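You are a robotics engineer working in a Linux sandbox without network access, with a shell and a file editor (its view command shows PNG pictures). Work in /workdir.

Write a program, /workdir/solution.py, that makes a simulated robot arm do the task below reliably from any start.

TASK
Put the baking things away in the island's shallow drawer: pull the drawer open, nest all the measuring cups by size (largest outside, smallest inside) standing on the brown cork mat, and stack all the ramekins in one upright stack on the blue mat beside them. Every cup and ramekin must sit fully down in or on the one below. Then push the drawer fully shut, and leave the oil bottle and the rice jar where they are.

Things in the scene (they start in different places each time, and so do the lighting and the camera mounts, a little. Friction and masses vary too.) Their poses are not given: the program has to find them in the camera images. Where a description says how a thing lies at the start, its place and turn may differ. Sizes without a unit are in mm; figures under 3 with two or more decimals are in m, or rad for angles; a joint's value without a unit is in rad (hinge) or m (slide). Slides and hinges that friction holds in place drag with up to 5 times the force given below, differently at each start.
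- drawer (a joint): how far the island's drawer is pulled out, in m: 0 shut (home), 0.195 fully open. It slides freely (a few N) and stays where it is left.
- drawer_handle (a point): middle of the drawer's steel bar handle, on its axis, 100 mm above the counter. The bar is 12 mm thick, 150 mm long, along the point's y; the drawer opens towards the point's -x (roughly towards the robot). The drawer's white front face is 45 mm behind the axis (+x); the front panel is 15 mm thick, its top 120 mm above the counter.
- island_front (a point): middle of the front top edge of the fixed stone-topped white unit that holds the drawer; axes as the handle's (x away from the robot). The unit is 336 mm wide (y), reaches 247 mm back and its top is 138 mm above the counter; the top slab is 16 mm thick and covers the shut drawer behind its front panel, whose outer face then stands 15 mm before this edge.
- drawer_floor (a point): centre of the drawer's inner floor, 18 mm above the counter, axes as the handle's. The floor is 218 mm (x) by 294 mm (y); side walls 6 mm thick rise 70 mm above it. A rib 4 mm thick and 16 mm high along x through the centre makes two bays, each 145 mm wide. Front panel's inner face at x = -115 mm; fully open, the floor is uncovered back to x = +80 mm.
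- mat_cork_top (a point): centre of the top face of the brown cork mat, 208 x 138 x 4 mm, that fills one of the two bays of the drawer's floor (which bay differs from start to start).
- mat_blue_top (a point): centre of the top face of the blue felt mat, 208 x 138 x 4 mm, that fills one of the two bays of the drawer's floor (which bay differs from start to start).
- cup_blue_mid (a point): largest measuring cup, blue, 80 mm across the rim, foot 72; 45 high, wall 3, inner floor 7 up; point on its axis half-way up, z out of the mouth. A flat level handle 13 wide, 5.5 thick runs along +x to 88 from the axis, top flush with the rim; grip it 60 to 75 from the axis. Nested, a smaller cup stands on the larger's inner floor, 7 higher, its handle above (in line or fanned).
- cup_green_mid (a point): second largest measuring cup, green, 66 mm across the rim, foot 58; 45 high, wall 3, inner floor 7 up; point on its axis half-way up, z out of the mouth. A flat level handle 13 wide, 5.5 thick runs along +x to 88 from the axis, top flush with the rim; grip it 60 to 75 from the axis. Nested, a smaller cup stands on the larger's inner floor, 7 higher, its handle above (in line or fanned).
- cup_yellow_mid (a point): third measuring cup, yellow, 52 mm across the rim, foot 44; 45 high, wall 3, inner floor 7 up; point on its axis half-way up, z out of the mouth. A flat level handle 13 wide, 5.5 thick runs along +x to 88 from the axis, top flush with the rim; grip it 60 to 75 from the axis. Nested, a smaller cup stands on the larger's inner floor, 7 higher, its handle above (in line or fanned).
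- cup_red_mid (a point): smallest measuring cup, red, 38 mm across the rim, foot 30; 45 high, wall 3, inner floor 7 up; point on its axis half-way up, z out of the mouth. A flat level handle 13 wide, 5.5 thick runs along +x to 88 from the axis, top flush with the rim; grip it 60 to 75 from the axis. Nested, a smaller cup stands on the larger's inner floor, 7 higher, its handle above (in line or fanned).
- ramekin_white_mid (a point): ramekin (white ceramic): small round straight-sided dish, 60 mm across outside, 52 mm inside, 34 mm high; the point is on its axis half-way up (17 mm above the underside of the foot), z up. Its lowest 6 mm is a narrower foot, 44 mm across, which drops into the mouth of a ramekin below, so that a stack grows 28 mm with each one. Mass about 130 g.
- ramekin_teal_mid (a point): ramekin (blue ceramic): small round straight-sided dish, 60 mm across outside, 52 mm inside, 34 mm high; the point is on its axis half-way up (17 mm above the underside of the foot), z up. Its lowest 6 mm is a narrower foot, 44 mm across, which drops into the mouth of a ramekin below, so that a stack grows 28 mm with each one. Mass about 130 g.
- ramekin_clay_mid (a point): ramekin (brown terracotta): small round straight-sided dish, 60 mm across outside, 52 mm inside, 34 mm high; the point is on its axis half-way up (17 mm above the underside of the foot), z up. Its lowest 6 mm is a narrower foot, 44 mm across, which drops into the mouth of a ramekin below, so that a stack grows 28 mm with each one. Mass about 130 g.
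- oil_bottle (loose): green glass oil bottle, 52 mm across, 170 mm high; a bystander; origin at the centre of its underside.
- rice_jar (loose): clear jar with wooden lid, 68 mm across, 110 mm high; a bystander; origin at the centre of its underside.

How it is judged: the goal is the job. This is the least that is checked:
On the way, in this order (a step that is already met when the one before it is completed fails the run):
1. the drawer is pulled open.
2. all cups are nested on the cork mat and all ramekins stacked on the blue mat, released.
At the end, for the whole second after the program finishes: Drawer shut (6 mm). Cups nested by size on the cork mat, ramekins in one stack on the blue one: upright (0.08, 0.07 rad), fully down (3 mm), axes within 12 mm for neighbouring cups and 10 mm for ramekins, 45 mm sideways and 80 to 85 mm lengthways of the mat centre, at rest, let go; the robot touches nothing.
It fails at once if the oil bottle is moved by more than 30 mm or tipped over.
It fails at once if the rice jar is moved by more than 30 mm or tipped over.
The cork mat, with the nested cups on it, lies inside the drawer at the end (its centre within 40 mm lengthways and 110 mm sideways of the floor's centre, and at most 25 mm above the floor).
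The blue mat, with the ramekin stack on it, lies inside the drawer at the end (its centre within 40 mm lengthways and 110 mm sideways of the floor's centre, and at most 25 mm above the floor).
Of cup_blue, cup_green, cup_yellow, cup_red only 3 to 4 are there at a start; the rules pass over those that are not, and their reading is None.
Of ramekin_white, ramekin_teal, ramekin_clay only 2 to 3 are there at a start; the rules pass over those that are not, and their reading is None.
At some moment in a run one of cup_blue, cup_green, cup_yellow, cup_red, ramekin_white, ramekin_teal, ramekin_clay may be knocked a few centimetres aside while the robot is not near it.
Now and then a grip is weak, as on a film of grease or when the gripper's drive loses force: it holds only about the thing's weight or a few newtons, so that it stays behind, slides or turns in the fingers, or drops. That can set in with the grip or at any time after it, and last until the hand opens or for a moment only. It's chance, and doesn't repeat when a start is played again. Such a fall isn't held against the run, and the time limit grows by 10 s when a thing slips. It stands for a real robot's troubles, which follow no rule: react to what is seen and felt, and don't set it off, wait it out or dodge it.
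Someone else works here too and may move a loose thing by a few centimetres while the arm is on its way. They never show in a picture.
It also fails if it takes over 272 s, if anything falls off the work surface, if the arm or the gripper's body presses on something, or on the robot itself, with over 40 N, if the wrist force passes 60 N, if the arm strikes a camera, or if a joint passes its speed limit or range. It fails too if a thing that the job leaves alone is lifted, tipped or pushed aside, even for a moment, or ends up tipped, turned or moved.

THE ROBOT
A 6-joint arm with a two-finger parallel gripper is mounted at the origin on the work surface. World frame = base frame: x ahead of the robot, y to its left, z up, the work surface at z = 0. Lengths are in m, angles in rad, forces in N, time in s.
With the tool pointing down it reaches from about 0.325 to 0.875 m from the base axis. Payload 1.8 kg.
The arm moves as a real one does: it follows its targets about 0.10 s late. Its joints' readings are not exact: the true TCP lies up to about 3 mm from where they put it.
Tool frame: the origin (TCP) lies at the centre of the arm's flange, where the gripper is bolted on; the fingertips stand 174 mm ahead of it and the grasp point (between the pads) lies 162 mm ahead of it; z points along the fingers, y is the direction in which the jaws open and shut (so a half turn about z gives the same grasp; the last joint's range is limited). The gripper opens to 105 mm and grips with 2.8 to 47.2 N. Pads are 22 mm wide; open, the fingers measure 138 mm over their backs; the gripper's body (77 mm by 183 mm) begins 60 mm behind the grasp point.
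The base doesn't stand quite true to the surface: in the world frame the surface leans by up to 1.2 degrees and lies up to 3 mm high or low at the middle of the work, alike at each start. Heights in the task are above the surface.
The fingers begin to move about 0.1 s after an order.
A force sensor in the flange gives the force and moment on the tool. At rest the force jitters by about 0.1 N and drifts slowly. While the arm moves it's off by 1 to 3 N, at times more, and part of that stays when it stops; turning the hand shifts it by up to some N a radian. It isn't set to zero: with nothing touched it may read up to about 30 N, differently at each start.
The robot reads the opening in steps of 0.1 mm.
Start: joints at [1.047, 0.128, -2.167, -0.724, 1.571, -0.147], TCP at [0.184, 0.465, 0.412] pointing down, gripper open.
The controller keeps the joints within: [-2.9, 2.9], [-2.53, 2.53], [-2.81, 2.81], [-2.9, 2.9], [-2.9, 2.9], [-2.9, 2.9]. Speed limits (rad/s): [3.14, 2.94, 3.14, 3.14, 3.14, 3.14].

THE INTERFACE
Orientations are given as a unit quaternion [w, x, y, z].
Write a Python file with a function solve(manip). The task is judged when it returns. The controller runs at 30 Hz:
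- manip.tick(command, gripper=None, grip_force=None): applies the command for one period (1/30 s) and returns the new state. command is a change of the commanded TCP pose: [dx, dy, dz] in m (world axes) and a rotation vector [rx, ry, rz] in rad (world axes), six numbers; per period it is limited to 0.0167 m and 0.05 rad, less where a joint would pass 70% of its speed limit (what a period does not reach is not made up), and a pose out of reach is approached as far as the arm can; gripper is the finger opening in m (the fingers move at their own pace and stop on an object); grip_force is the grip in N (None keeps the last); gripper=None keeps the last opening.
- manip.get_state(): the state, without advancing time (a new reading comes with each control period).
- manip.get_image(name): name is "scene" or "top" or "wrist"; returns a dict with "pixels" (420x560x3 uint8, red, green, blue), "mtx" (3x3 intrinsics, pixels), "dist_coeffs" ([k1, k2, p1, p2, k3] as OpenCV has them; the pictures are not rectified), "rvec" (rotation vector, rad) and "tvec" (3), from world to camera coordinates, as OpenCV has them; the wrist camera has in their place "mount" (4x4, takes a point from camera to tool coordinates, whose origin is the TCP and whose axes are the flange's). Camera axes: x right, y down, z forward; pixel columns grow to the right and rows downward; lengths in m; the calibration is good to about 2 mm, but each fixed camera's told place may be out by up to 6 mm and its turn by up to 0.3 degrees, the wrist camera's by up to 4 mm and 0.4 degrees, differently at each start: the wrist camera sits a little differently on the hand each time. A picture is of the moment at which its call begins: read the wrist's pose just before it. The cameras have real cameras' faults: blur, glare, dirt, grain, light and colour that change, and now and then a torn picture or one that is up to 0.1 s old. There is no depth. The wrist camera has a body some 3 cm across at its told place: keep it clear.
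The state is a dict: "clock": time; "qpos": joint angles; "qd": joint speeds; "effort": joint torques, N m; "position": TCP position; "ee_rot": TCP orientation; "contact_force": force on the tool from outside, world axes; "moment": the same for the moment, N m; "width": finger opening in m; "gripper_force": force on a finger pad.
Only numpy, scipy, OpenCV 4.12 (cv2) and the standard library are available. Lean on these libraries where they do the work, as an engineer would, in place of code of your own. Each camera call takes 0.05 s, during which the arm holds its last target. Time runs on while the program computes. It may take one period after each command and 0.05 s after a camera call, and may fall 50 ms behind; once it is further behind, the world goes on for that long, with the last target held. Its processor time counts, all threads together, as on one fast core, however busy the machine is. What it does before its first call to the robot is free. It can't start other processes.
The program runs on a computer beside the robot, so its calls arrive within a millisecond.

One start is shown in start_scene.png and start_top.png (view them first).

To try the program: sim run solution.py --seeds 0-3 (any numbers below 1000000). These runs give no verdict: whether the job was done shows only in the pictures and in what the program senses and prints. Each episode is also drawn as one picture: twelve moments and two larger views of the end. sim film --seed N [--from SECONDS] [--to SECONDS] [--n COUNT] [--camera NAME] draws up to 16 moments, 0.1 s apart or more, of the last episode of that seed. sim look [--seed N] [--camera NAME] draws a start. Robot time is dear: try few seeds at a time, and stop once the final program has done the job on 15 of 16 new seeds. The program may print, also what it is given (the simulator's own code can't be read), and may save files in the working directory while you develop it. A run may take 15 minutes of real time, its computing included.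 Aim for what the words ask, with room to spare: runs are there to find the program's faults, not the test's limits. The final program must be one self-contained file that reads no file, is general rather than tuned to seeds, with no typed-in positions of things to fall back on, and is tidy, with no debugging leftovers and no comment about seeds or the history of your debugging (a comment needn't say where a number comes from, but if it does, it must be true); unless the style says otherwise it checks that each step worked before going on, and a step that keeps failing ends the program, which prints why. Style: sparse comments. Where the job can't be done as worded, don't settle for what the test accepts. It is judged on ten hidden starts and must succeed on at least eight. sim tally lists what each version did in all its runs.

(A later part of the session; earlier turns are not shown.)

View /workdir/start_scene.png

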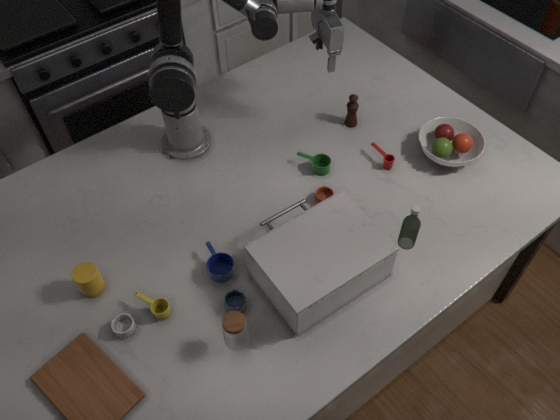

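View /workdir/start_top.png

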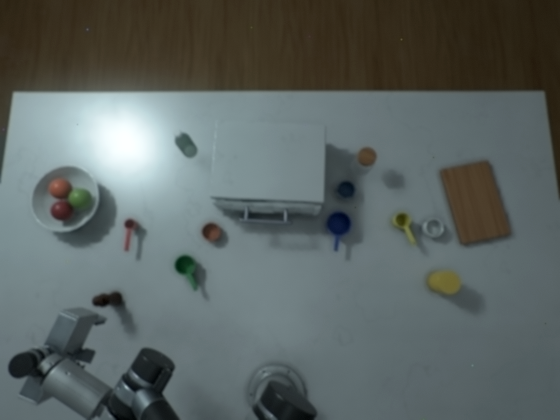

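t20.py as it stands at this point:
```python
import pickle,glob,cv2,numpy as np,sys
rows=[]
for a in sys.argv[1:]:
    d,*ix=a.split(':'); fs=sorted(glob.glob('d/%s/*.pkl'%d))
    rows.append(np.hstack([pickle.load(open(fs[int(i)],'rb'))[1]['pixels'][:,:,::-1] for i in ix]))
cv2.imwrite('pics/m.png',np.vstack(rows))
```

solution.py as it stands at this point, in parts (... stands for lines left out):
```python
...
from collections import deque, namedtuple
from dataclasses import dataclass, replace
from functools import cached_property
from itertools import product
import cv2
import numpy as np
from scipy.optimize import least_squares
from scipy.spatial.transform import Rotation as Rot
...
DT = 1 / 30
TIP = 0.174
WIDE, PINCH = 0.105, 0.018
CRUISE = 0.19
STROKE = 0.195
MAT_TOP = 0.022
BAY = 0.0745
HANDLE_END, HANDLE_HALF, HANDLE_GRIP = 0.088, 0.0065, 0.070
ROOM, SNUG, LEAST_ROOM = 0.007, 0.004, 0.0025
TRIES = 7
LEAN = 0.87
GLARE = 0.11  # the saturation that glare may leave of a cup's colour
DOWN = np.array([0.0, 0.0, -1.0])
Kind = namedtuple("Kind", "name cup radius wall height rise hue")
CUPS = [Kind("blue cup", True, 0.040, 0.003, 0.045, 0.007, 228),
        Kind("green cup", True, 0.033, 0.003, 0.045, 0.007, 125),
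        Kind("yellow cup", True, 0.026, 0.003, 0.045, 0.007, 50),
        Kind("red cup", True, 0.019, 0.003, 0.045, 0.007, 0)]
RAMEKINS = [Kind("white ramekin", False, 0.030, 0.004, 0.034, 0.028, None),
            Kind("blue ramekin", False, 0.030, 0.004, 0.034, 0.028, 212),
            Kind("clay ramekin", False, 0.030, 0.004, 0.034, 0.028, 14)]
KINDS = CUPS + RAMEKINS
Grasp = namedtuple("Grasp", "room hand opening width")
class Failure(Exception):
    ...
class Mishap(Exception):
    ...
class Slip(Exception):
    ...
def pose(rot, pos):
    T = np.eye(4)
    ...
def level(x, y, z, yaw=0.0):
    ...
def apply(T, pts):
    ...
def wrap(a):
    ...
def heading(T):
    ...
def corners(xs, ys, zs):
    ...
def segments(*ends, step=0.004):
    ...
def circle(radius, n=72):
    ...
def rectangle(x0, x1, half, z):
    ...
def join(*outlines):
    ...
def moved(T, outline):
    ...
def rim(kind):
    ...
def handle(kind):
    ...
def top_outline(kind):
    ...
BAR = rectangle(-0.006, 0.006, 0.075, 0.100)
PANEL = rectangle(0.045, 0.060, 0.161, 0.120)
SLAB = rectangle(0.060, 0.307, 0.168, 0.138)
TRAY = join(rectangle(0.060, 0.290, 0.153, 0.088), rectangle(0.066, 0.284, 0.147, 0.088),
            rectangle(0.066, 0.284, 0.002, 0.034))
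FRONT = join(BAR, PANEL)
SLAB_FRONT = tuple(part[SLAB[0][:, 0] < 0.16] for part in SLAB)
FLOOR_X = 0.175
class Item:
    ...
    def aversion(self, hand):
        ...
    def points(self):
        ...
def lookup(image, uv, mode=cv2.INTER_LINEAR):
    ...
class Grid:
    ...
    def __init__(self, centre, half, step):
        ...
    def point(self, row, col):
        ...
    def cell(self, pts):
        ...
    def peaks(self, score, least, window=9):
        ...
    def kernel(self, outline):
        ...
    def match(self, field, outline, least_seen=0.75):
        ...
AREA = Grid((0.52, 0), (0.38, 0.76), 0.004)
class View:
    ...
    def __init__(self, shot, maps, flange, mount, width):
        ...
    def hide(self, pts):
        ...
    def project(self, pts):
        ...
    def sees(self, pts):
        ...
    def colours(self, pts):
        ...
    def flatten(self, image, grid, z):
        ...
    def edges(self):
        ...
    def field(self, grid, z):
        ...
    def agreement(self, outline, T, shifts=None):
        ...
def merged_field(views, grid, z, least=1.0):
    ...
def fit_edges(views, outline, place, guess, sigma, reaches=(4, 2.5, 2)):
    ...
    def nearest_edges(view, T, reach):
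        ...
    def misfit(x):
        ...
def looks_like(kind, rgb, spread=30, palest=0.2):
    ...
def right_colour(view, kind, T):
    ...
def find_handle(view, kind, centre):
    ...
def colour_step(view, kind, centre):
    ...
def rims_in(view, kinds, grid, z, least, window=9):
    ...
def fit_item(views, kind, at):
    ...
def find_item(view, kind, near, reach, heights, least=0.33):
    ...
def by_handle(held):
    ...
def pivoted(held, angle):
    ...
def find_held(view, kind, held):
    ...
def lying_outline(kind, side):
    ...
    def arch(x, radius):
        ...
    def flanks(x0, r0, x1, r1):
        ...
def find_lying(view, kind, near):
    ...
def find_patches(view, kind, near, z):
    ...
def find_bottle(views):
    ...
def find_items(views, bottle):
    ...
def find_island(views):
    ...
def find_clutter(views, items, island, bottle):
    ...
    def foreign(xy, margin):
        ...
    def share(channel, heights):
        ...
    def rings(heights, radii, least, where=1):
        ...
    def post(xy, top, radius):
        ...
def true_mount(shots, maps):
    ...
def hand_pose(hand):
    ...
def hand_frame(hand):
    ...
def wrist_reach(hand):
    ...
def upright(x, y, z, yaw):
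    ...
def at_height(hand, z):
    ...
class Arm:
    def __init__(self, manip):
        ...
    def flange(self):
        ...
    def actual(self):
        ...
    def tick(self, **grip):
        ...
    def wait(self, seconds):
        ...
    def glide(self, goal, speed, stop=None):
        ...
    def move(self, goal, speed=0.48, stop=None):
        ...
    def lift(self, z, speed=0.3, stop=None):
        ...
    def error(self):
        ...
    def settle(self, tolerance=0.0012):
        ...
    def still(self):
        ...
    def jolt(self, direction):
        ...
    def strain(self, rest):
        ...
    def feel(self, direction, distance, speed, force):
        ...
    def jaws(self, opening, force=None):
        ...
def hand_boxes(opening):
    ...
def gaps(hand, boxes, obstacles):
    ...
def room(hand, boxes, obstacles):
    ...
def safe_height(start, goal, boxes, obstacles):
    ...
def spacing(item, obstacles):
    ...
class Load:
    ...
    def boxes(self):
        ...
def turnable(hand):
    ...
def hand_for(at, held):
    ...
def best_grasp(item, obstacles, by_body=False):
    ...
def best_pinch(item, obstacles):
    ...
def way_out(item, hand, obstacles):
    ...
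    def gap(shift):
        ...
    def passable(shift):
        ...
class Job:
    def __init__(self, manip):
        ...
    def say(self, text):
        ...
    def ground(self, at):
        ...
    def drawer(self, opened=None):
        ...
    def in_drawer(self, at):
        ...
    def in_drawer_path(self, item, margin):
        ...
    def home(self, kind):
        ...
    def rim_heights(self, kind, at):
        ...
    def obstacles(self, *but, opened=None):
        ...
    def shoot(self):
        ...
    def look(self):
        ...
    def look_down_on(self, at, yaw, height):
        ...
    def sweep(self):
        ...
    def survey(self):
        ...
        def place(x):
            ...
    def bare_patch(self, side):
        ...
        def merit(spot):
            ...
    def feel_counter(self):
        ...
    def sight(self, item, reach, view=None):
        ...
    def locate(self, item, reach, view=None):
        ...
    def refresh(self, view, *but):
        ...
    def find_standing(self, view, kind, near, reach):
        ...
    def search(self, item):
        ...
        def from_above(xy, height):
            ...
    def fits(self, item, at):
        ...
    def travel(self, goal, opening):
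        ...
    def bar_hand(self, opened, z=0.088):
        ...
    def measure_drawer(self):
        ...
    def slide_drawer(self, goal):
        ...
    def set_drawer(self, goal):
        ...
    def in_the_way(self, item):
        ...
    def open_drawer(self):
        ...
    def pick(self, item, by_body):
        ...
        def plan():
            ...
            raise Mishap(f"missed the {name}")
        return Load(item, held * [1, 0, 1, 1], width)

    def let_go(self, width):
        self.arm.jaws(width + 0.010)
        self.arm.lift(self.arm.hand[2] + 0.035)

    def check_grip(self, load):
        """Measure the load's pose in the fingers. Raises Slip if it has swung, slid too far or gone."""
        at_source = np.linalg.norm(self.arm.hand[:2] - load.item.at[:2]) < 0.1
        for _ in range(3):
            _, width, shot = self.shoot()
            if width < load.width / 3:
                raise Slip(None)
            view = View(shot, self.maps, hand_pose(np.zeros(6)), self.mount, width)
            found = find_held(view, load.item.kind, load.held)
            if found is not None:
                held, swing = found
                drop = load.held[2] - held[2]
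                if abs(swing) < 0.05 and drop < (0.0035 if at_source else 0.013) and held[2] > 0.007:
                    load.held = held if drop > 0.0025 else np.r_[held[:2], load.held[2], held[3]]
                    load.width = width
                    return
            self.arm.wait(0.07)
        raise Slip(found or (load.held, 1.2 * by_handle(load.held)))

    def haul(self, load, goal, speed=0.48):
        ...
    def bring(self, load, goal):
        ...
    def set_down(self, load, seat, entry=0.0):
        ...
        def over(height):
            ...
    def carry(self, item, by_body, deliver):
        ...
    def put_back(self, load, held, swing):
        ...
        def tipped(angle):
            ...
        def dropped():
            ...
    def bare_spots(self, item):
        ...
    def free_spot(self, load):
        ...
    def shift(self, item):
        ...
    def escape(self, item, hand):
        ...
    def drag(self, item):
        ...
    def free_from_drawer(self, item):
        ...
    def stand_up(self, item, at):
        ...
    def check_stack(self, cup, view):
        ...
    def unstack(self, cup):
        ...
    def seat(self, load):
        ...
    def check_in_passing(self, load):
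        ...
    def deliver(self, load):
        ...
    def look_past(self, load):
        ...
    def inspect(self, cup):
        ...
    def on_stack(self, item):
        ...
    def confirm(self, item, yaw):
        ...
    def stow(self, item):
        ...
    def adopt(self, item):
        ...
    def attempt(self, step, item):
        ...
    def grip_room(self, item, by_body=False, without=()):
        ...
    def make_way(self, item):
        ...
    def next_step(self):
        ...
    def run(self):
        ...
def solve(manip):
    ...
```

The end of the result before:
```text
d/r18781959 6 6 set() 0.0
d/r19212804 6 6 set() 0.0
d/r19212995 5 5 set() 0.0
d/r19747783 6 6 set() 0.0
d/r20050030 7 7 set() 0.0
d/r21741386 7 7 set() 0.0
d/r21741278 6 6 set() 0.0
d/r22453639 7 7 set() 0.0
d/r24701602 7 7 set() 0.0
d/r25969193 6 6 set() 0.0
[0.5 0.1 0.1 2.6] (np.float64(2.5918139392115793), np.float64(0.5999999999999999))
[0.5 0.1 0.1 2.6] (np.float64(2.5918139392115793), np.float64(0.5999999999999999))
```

```bash
cd /workdir && sim run solution.py --seeds 100,110,111,112 | cut -c1-200
```

```text
seed 100: ran (109.24 s, 3.26 s of it while the program computed)
  peaks (forces smoothed over 0.04 s; joint_speed as a share of its limit): {'wrist_N': 33.58, 'joint_speed': 0.45}; upsets: ['ramekin_clay knocked at 7.9 s']
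  printed:
      16.4 s  found red cup, white ramekin, blue cup, clay ramekin, green cup, yellow cup
      42.2 s  moved the red cup out of the way
      53.3 s  the clay ramekin slipped
      63.0 s  the clay ramekin slipped
      72.8 s  the clay ramekin slipped
      82.7 s  the clay ramekin slipped
      92.6 s  the clay ramekin slipped
     101.8 s  the clay ramekin slipped
     107.9 s  the clay ramekin slipped
    stopped: the clay ramekin has gone wrong 7 times
seed 110: ran (145.28 s, 3.03 s of it while the program computed)
  peaks (forces smoothed over 0.04 s; joint_speed as a share of its limit): {'wrist_N': 35.7, 'joint_speed': 0.55}; upsets: ['cup_red knocked at 47.3 s']
  printed:
      16.4 s  found blue cup, red cup, clay ramekin, green cup, yellow cup, blue ramekin
      50.2 s  the drawer is 193.2 mm out
      63.2 s  the clay ramekin is put away
      76.3 s  the blue ramekin is put away
      89.8 s  the blue cup is put away
     101.8 s  the green cup is put away
     115.8 s  the yellow cup is put away
     128.5 s  the red cup is put away
     143.9 s  the drawer is -1.9 mm out
     143.9 s  done
seed 111: ran (145.73 s, 2.32 s of it while the program computed)
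  peaks (forces smoothed over 0.04 s; joint_speed as a share of its limit): {'wrist_N': 31.99, 'joint_speed': 0.52}; upsets: ['cup_blue knocked at 12.4 s']
  printed:
      16.4 s  found red cup, clay ramekin, yellow cup, white ramekin, blue ramekin, blue cup
      49.0 s  the drawer is 195.4 mm out
      62.3 s  the clay ramekin is put away
      75.0 s  the white ramekin is put away
      88.4 s  the blue ramekin is put away
     102.3 s  the blue cup is put away
     117.1 s  the yellow cup is put away
     129.8 s  the red cup is put away
     144.4 s  the drawer is 0.2 mm out
     144.4 s  done
seed 112: ran (192.08 s, 3.87 s of it while the program computed)
  peaks (forces smoothed over 0.04 s; joint_speed as a share of its limit): {'wrist_N': 27.75, 'joint_speed': 0.56}; upsets: ['cup_blue knocked at 52.0 s']
  printed:
      16.4 s  found red cup, green cup, clay ramekin, blue cup, yellow cup, blue ramekin, white ramekin
      45.2 s  took the blue cup clear
      61.5 s  the drawer is 194.9 mm out
      73.2 s  the clay ramekin is put away
      81.2 s  the blue ramekin slipped
      94.1 s  the blue ramekin is put away
     107.4 s  the white ramekin is put away
     110.2 s  no room to grip the blue cup
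     120.9 s  took the blue cup clear
     136.0 s  the blue cup is put away
     149.2 s  the green cup is put away
     161.4 s  the yellow cup is put away
     175.6 s  the red cup is put away
     190.7 s  the drawer is 0.2 mm out
     190.7 s  done
seed 100 drawn, picture: /workdir/pics/film_80_100.png
seed 110 drawn, picture: /workdir/pics/film_80_110.png
seed 111 drawn, picture: /workdir/pics/film_80_111.png
seed 112 drawn, picture: /workdir/pics/film_80_112.png
4 run
```

```bash
cd /workdir && cat > e.py <<'X'
exec(open('ed.py').read())
rep('''    def check_grip(self, load):''','''    def out_of_sight(self, load):
        """Whether something tall stands between the camera and the load."""
        centre = apply(level(*self.arm.hand[:4]), load.held[:3])
        line = np.linspace((self.arm.flange() @ self.mount)[:3, 3], centre, 20)[:, None]
        obstacles = self.obstacles(load.item)
        return np.any((np.linalg.norm(line[..., :2] - obstacles[:, :2], axis=2) < 0.01)
                      & (line[..., 2] < obstacles[:, 2]))

    def check_grip(self, load):''')
rep('''                raise Slip(None)
            view =''','''                raise Slip(None)
            if self.out_of_sight(load):
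                load.width = width
                return
            view =''')
save()
X
python3 e.py; python3 -m pyflakes solution.py; awk 'length>120' solution.py; sim run solution.py --seeds 100,200-206 | cut -c1-200
```

```text
seed 100: ran (168.18 s, 2.37 s of it while the program computed)
  peaks (forces smoothed over 0.04 s; joint_speed as a share of its limit): {'wrist_N': 33.63, 'joint_speed': 0.56}; upsets: ['ramekin_clay knocked at 7.9 s']
  printed:
      16.4 s  found red cup, white ramekin, blue cup, clay ramekin, green cup, yellow cup
      41.4 s  moved the red cup out of the way
      55.7 s  moved the clay ramekin out of the way
      69.7 s  the drawer is 192.2 mm out
      83.2 s  the white ramekin is put away
      97.7 s  the clay ramekin is put away
     111.6 s  the blue cup is put away
     126.2 s  the green cup is put away
     139.0 s  the yellow cup is put away
     151.3 s  the red cup is put away
     166.8 s  the drawer is -2.8 mm out
     166.8 s  done
seed 200: ran (155.02 s, 2.67 s of it while the program computed)
  peaks (forces smoothed over 0.04 s; joint_speed as a share of its limit): {'wrist_N': 31.18, 'joint_speed': 0.55}
  printed:
      16.4 s  found blue cup, clay ramekin, white ramekin, blue ramekin, green cup, red cup
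      48.8 s  the drawer is 195.0 mm out
      55.1 s  the white ramekin slipped
      60.5 s  the white ramekin slipped
      71.2 s  the white ramekin is put away
      84.2 s  the blue ramekin is put away
      98.1 s  the blue cup is put away
     111.2 s  the green cup is put away
     123.6 s  the red cup is put away
     138.8 s  the clay ramekin is put away
     153.7 s  the drawer is -0.4 mm out
     153.7 s  done
seed 201: ran (155.52 s, 4.0 s of it while the program computed)
  peaks (forces smoothed over 0.04 s; joint_speed as a share of its limit): {'wrist_N': 36.59, 'joint_speed': 0.58}; upsets: ['ramekin_white knocked at 10.5 s']
  printed:
      16.4 s  found red cup, clay ramekin, yellow cup, green cup, blue ramekin, white ramekin
      43.9 s  took the white ramekin clear
      60.0 s  the drawer is 193.2 mm out
      72.8 s  the clay ramekin is put away
      85.4 s  the blue ramekin is put away
      98.9 s  the white ramekin is put away
     111.2 s  the green cup is put away
     125.6 s  the yellow cup is put away
     138.8 s  the red cup is put away
     154.2 s  the drawer is -2.2 mm out
     154.2 s  done
seed 202: ran (136.37 s, 2.59 s of it while the program computed)
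  peaks (forces smoothed over 0.04 s; joint_speed as a share of its limit): {'wrist_N': 28.16, 'joint_speed': 0.55}; upsets: ['cup_green knocked at 32.6 s']
  printed:
      16.4 s  found red cup, clay ramekin, green cup, yellow cup, white ramekin
      48.0 s  the drawer is 193.5 mm out
      61.5 s  the clay ramekin is put away
      74.5 s  the white ramekin is put away
      82.0 s  the green cup slipped
      92.9 s  the green cup is put away
     106.2 s  the yellow cup is put away
     119.7 s  the red cup is put away
     135.0 s  the drawer is -1.4 mm out
     135.0 s  done
seed 203: ran (192.12 s, 3.37 s of it while the program computed)
  peaks (forces smoothed over 0.04 s; joint_speed as a share of its limit): {'wrist_N': 35.43, 'joint_speed': 0.56}; upsets: ['ramekin_clay knocked at 14.2 s', 'cup_blue was moved 23 mm at 30.9 s']
  printed:
      16.4 s  found blue cup, red cup, blue ramekin, clay ramekin, white ramekin, yellow cup, green cup
      45.2 s  moved the yellow cup out of the way
      53.9 s  took the blue ramekin clear
      64.9 s  moved the clay ramekin out of the way
      79.2 s  the drawer is 192.9 mm out
      91.6 s  the blue ramekin is put away
     107.7 s  the clay ramekin is put away
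     121.0 s  the white ramekin is put away
     133.8 s  the blue cup is put away
     149.0 s  the green cup is put away
     162.9 s  the yellow cup is put away
     175.2 s  the red cup is put away
     190.8 s  the drawer is -1.6 mm out
     190.8 s  done
seed 204: ran (146.78 s, 2.13 s of it while the program computed)
  peaks (forces smoothed over 0.04 s; joint_speed as a share of its limit): {'wrist_N': 37.12, 'joint_speed': 0.55}; upsets: ['cup_blue knocked at 23.1 s']
  printed:
      16.4 s  found red cup, blue cup, clay ramekin, green cup, blue ramekin, white ramekin
      47.6 s  the drawer is 194.5 mm out
      60.9 s  the clay ramekin is put away
      79.0 s  the blue ramekin is put away
      92.2 s  the white ramekin is put away
     104.2 s  the blue cup is put away
     116.7 s  the green cup is put away
     130.8 s  the red cup is put away
     145.4 s  the drawer is -0.4 mm out
     145.4 s  done
seed 205: ran (176.57 s, 2.56 s of it while the program computed)
  peaks (forces smoothed over 0.04 s; joint_speed as a share of its limit): {'wrist_N': 35.21, 'joint_speed': 0.5}; upsets: ['cup_blue knocked at 13.0 s', 'cup_blue was moved 21 mm at 20.2 s']
  printed:
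      16.4 s  found clay ramekin, green cup, blue cup, red cup, blue ramekin, yellow cup, white ramekin
      46.3 s  moved the blue ramekin out of the way
      62.3 s  the drawer is 193.6 mm out
      74.5 s  the clay ramekin is put away
      89.1 s  the blue ramekin is put away
     101.8 s  the white ramekin is put away
     108.6 s  the blue cup slipped
     119.6 s  the blue cup is put away
     133.4 s  the green cup is put away
     145.9 s  the yellow cup is put away
     159.8 s  the red cup is put away
     175.2 s  the drawer is -0.9 mm out
     175.2 s  done
seed 206: ran (168.7 s, 2.47 s of it while the program computed)
  peaks (forces smoothed over 0.04 s; joint_speed as a share of its limit): {'wrist_N': 35.52, 'joint_speed': 0.58}; upsets: ['cup_blue was moved 22 mm at 20.4 s', 'cup_red knocked at 58.0 s']
  printed:
      16.4 s  found red cup, clay ramekin, blue cup, white ramekin, blue ramekin, yellow cup, green cup
      42.9 s  moved the clay ramekin out of the way
      57.9 s  the drawer is 195.0 mm out
      70.8 s  the clay ramekin is put away
      85.8 s  the white ramekin is put away
      99.8 s  the blue ramekin is put away
     111.2 s  the blue cup is put away
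     123.9 s  the green cup is put away
     136.9 s  the yellow cup is put away
     152.1 s  the red cup is put away
     167.3 s  the drawer is -0.1 mm out
     167.3 s  done
seed 100 drawn, picture: /workdir/pics/film_88_100.png
seed 200 drawn, picture: /workdir/pics/film_88_200.png
seed 201 drawn, picture: /workdir/pics/film_88_201.png
seed 202 drawn, picture: /workdir/pics/film_88_202.png
seed 203 drawn, picture: /workdir/pics/film_88_203.png
seed 204 drawn, picture: /workdir/pics/film_88_204.png
seed 205 drawn, picture: /workdir/pics/film_88_205.png
seed 206 drawn, picture: /workdir/pics/film_88_206.png
8 run
```

```bash
cd /workdir && cat > chk.py <<'X'
import sys,subprocess,cv2,glob,os,numpy as np
rows=[]
for a in sys.argv[1:]:
    s,t=a.split(':'); t=float(t)
    f=subprocess.run(f'sim film --seed {s} --from {t+1.2} --to {t+2.9} --n 2 --camera wrist',shell=True,capture_output=True,text=True).stdout.split()[-1]
    w=cv2.imread(f)[:450]; e=cv2.imread(max(glob.glob(f'pics/film_*_{s}.png'),key=os.path.getmtime))[675:,600:]
    im=np.hstack([w,e]); cv2.putText(im,s,(10,60),0,1.2,(0,255,255),2); rows.append(im)
cv2.imwrite('pics/m.png',np.vstack(rows))
X
python3 chk.py 200:138.8 201:138.8 202:119.7 203:175.2; cp pics/m.png pics/m1.png; python3 chk.py 204:130.8 205:159.8 206:152.1 100:151.3
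```

View /workdir/pics/m1.png

View /workdir/pics/m.png

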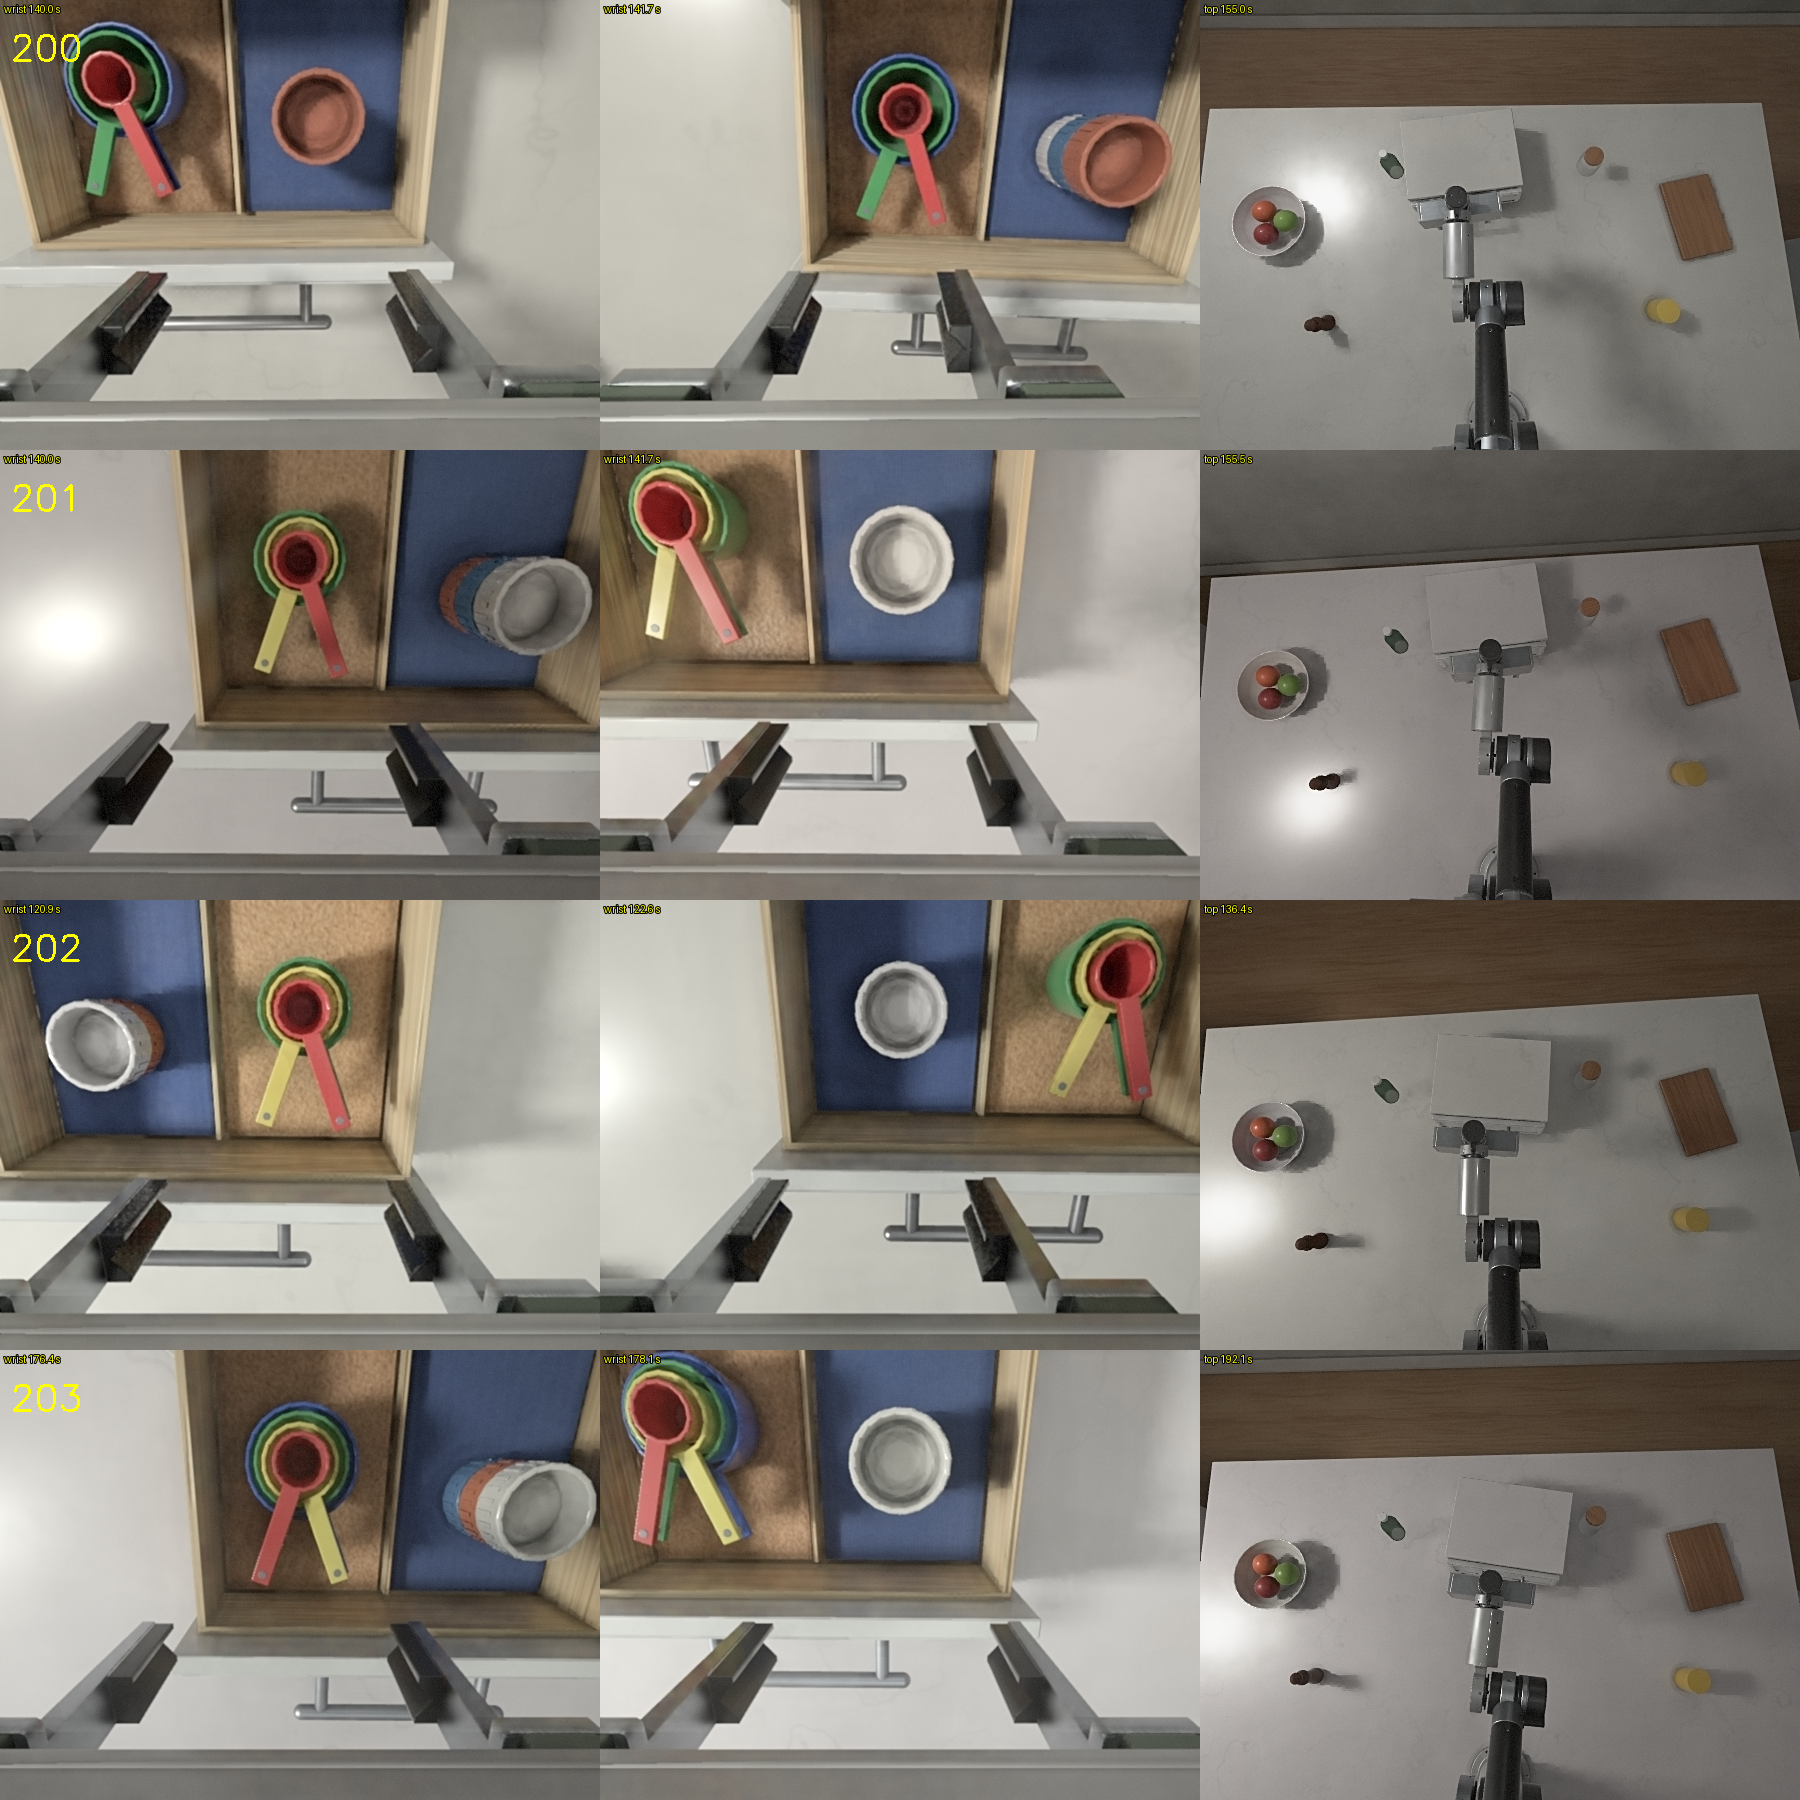

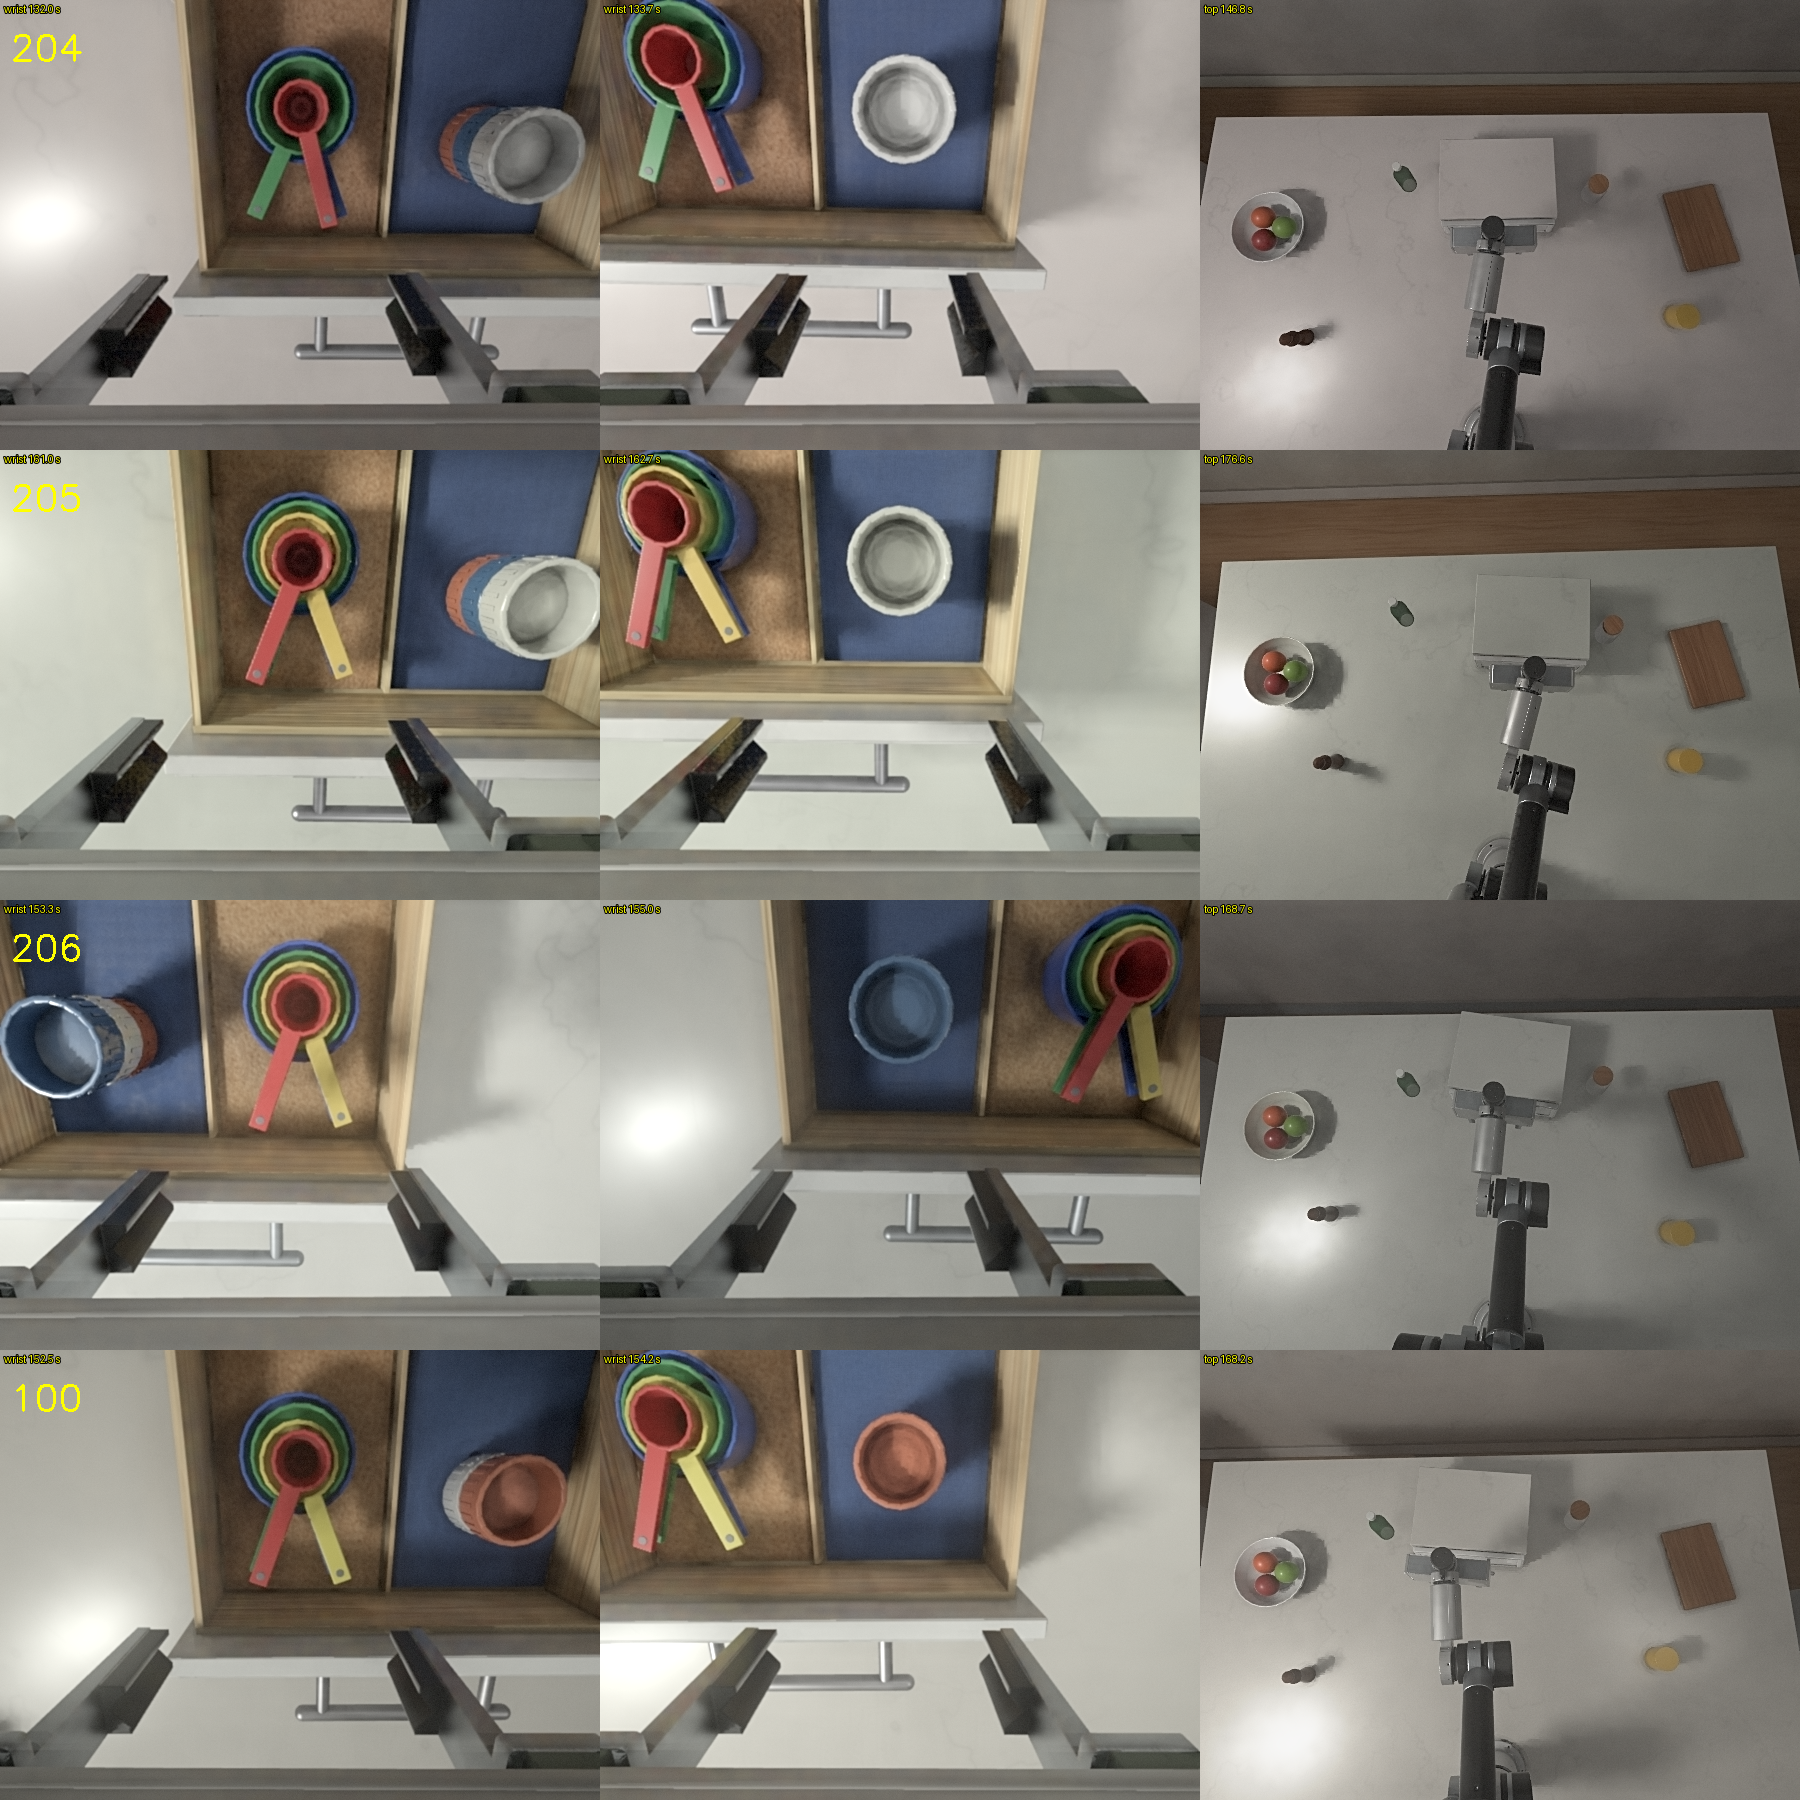

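```bash
cd /workdir && md5sum solution.py; sim run solution.py --seeds 207-211 | cut -c1-200
```

```bash
cd /workdir && sim run solution.py --seeds 212-215 | cut -c1-200
```

```text
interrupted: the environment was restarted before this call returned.
```

```text
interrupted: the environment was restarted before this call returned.
```

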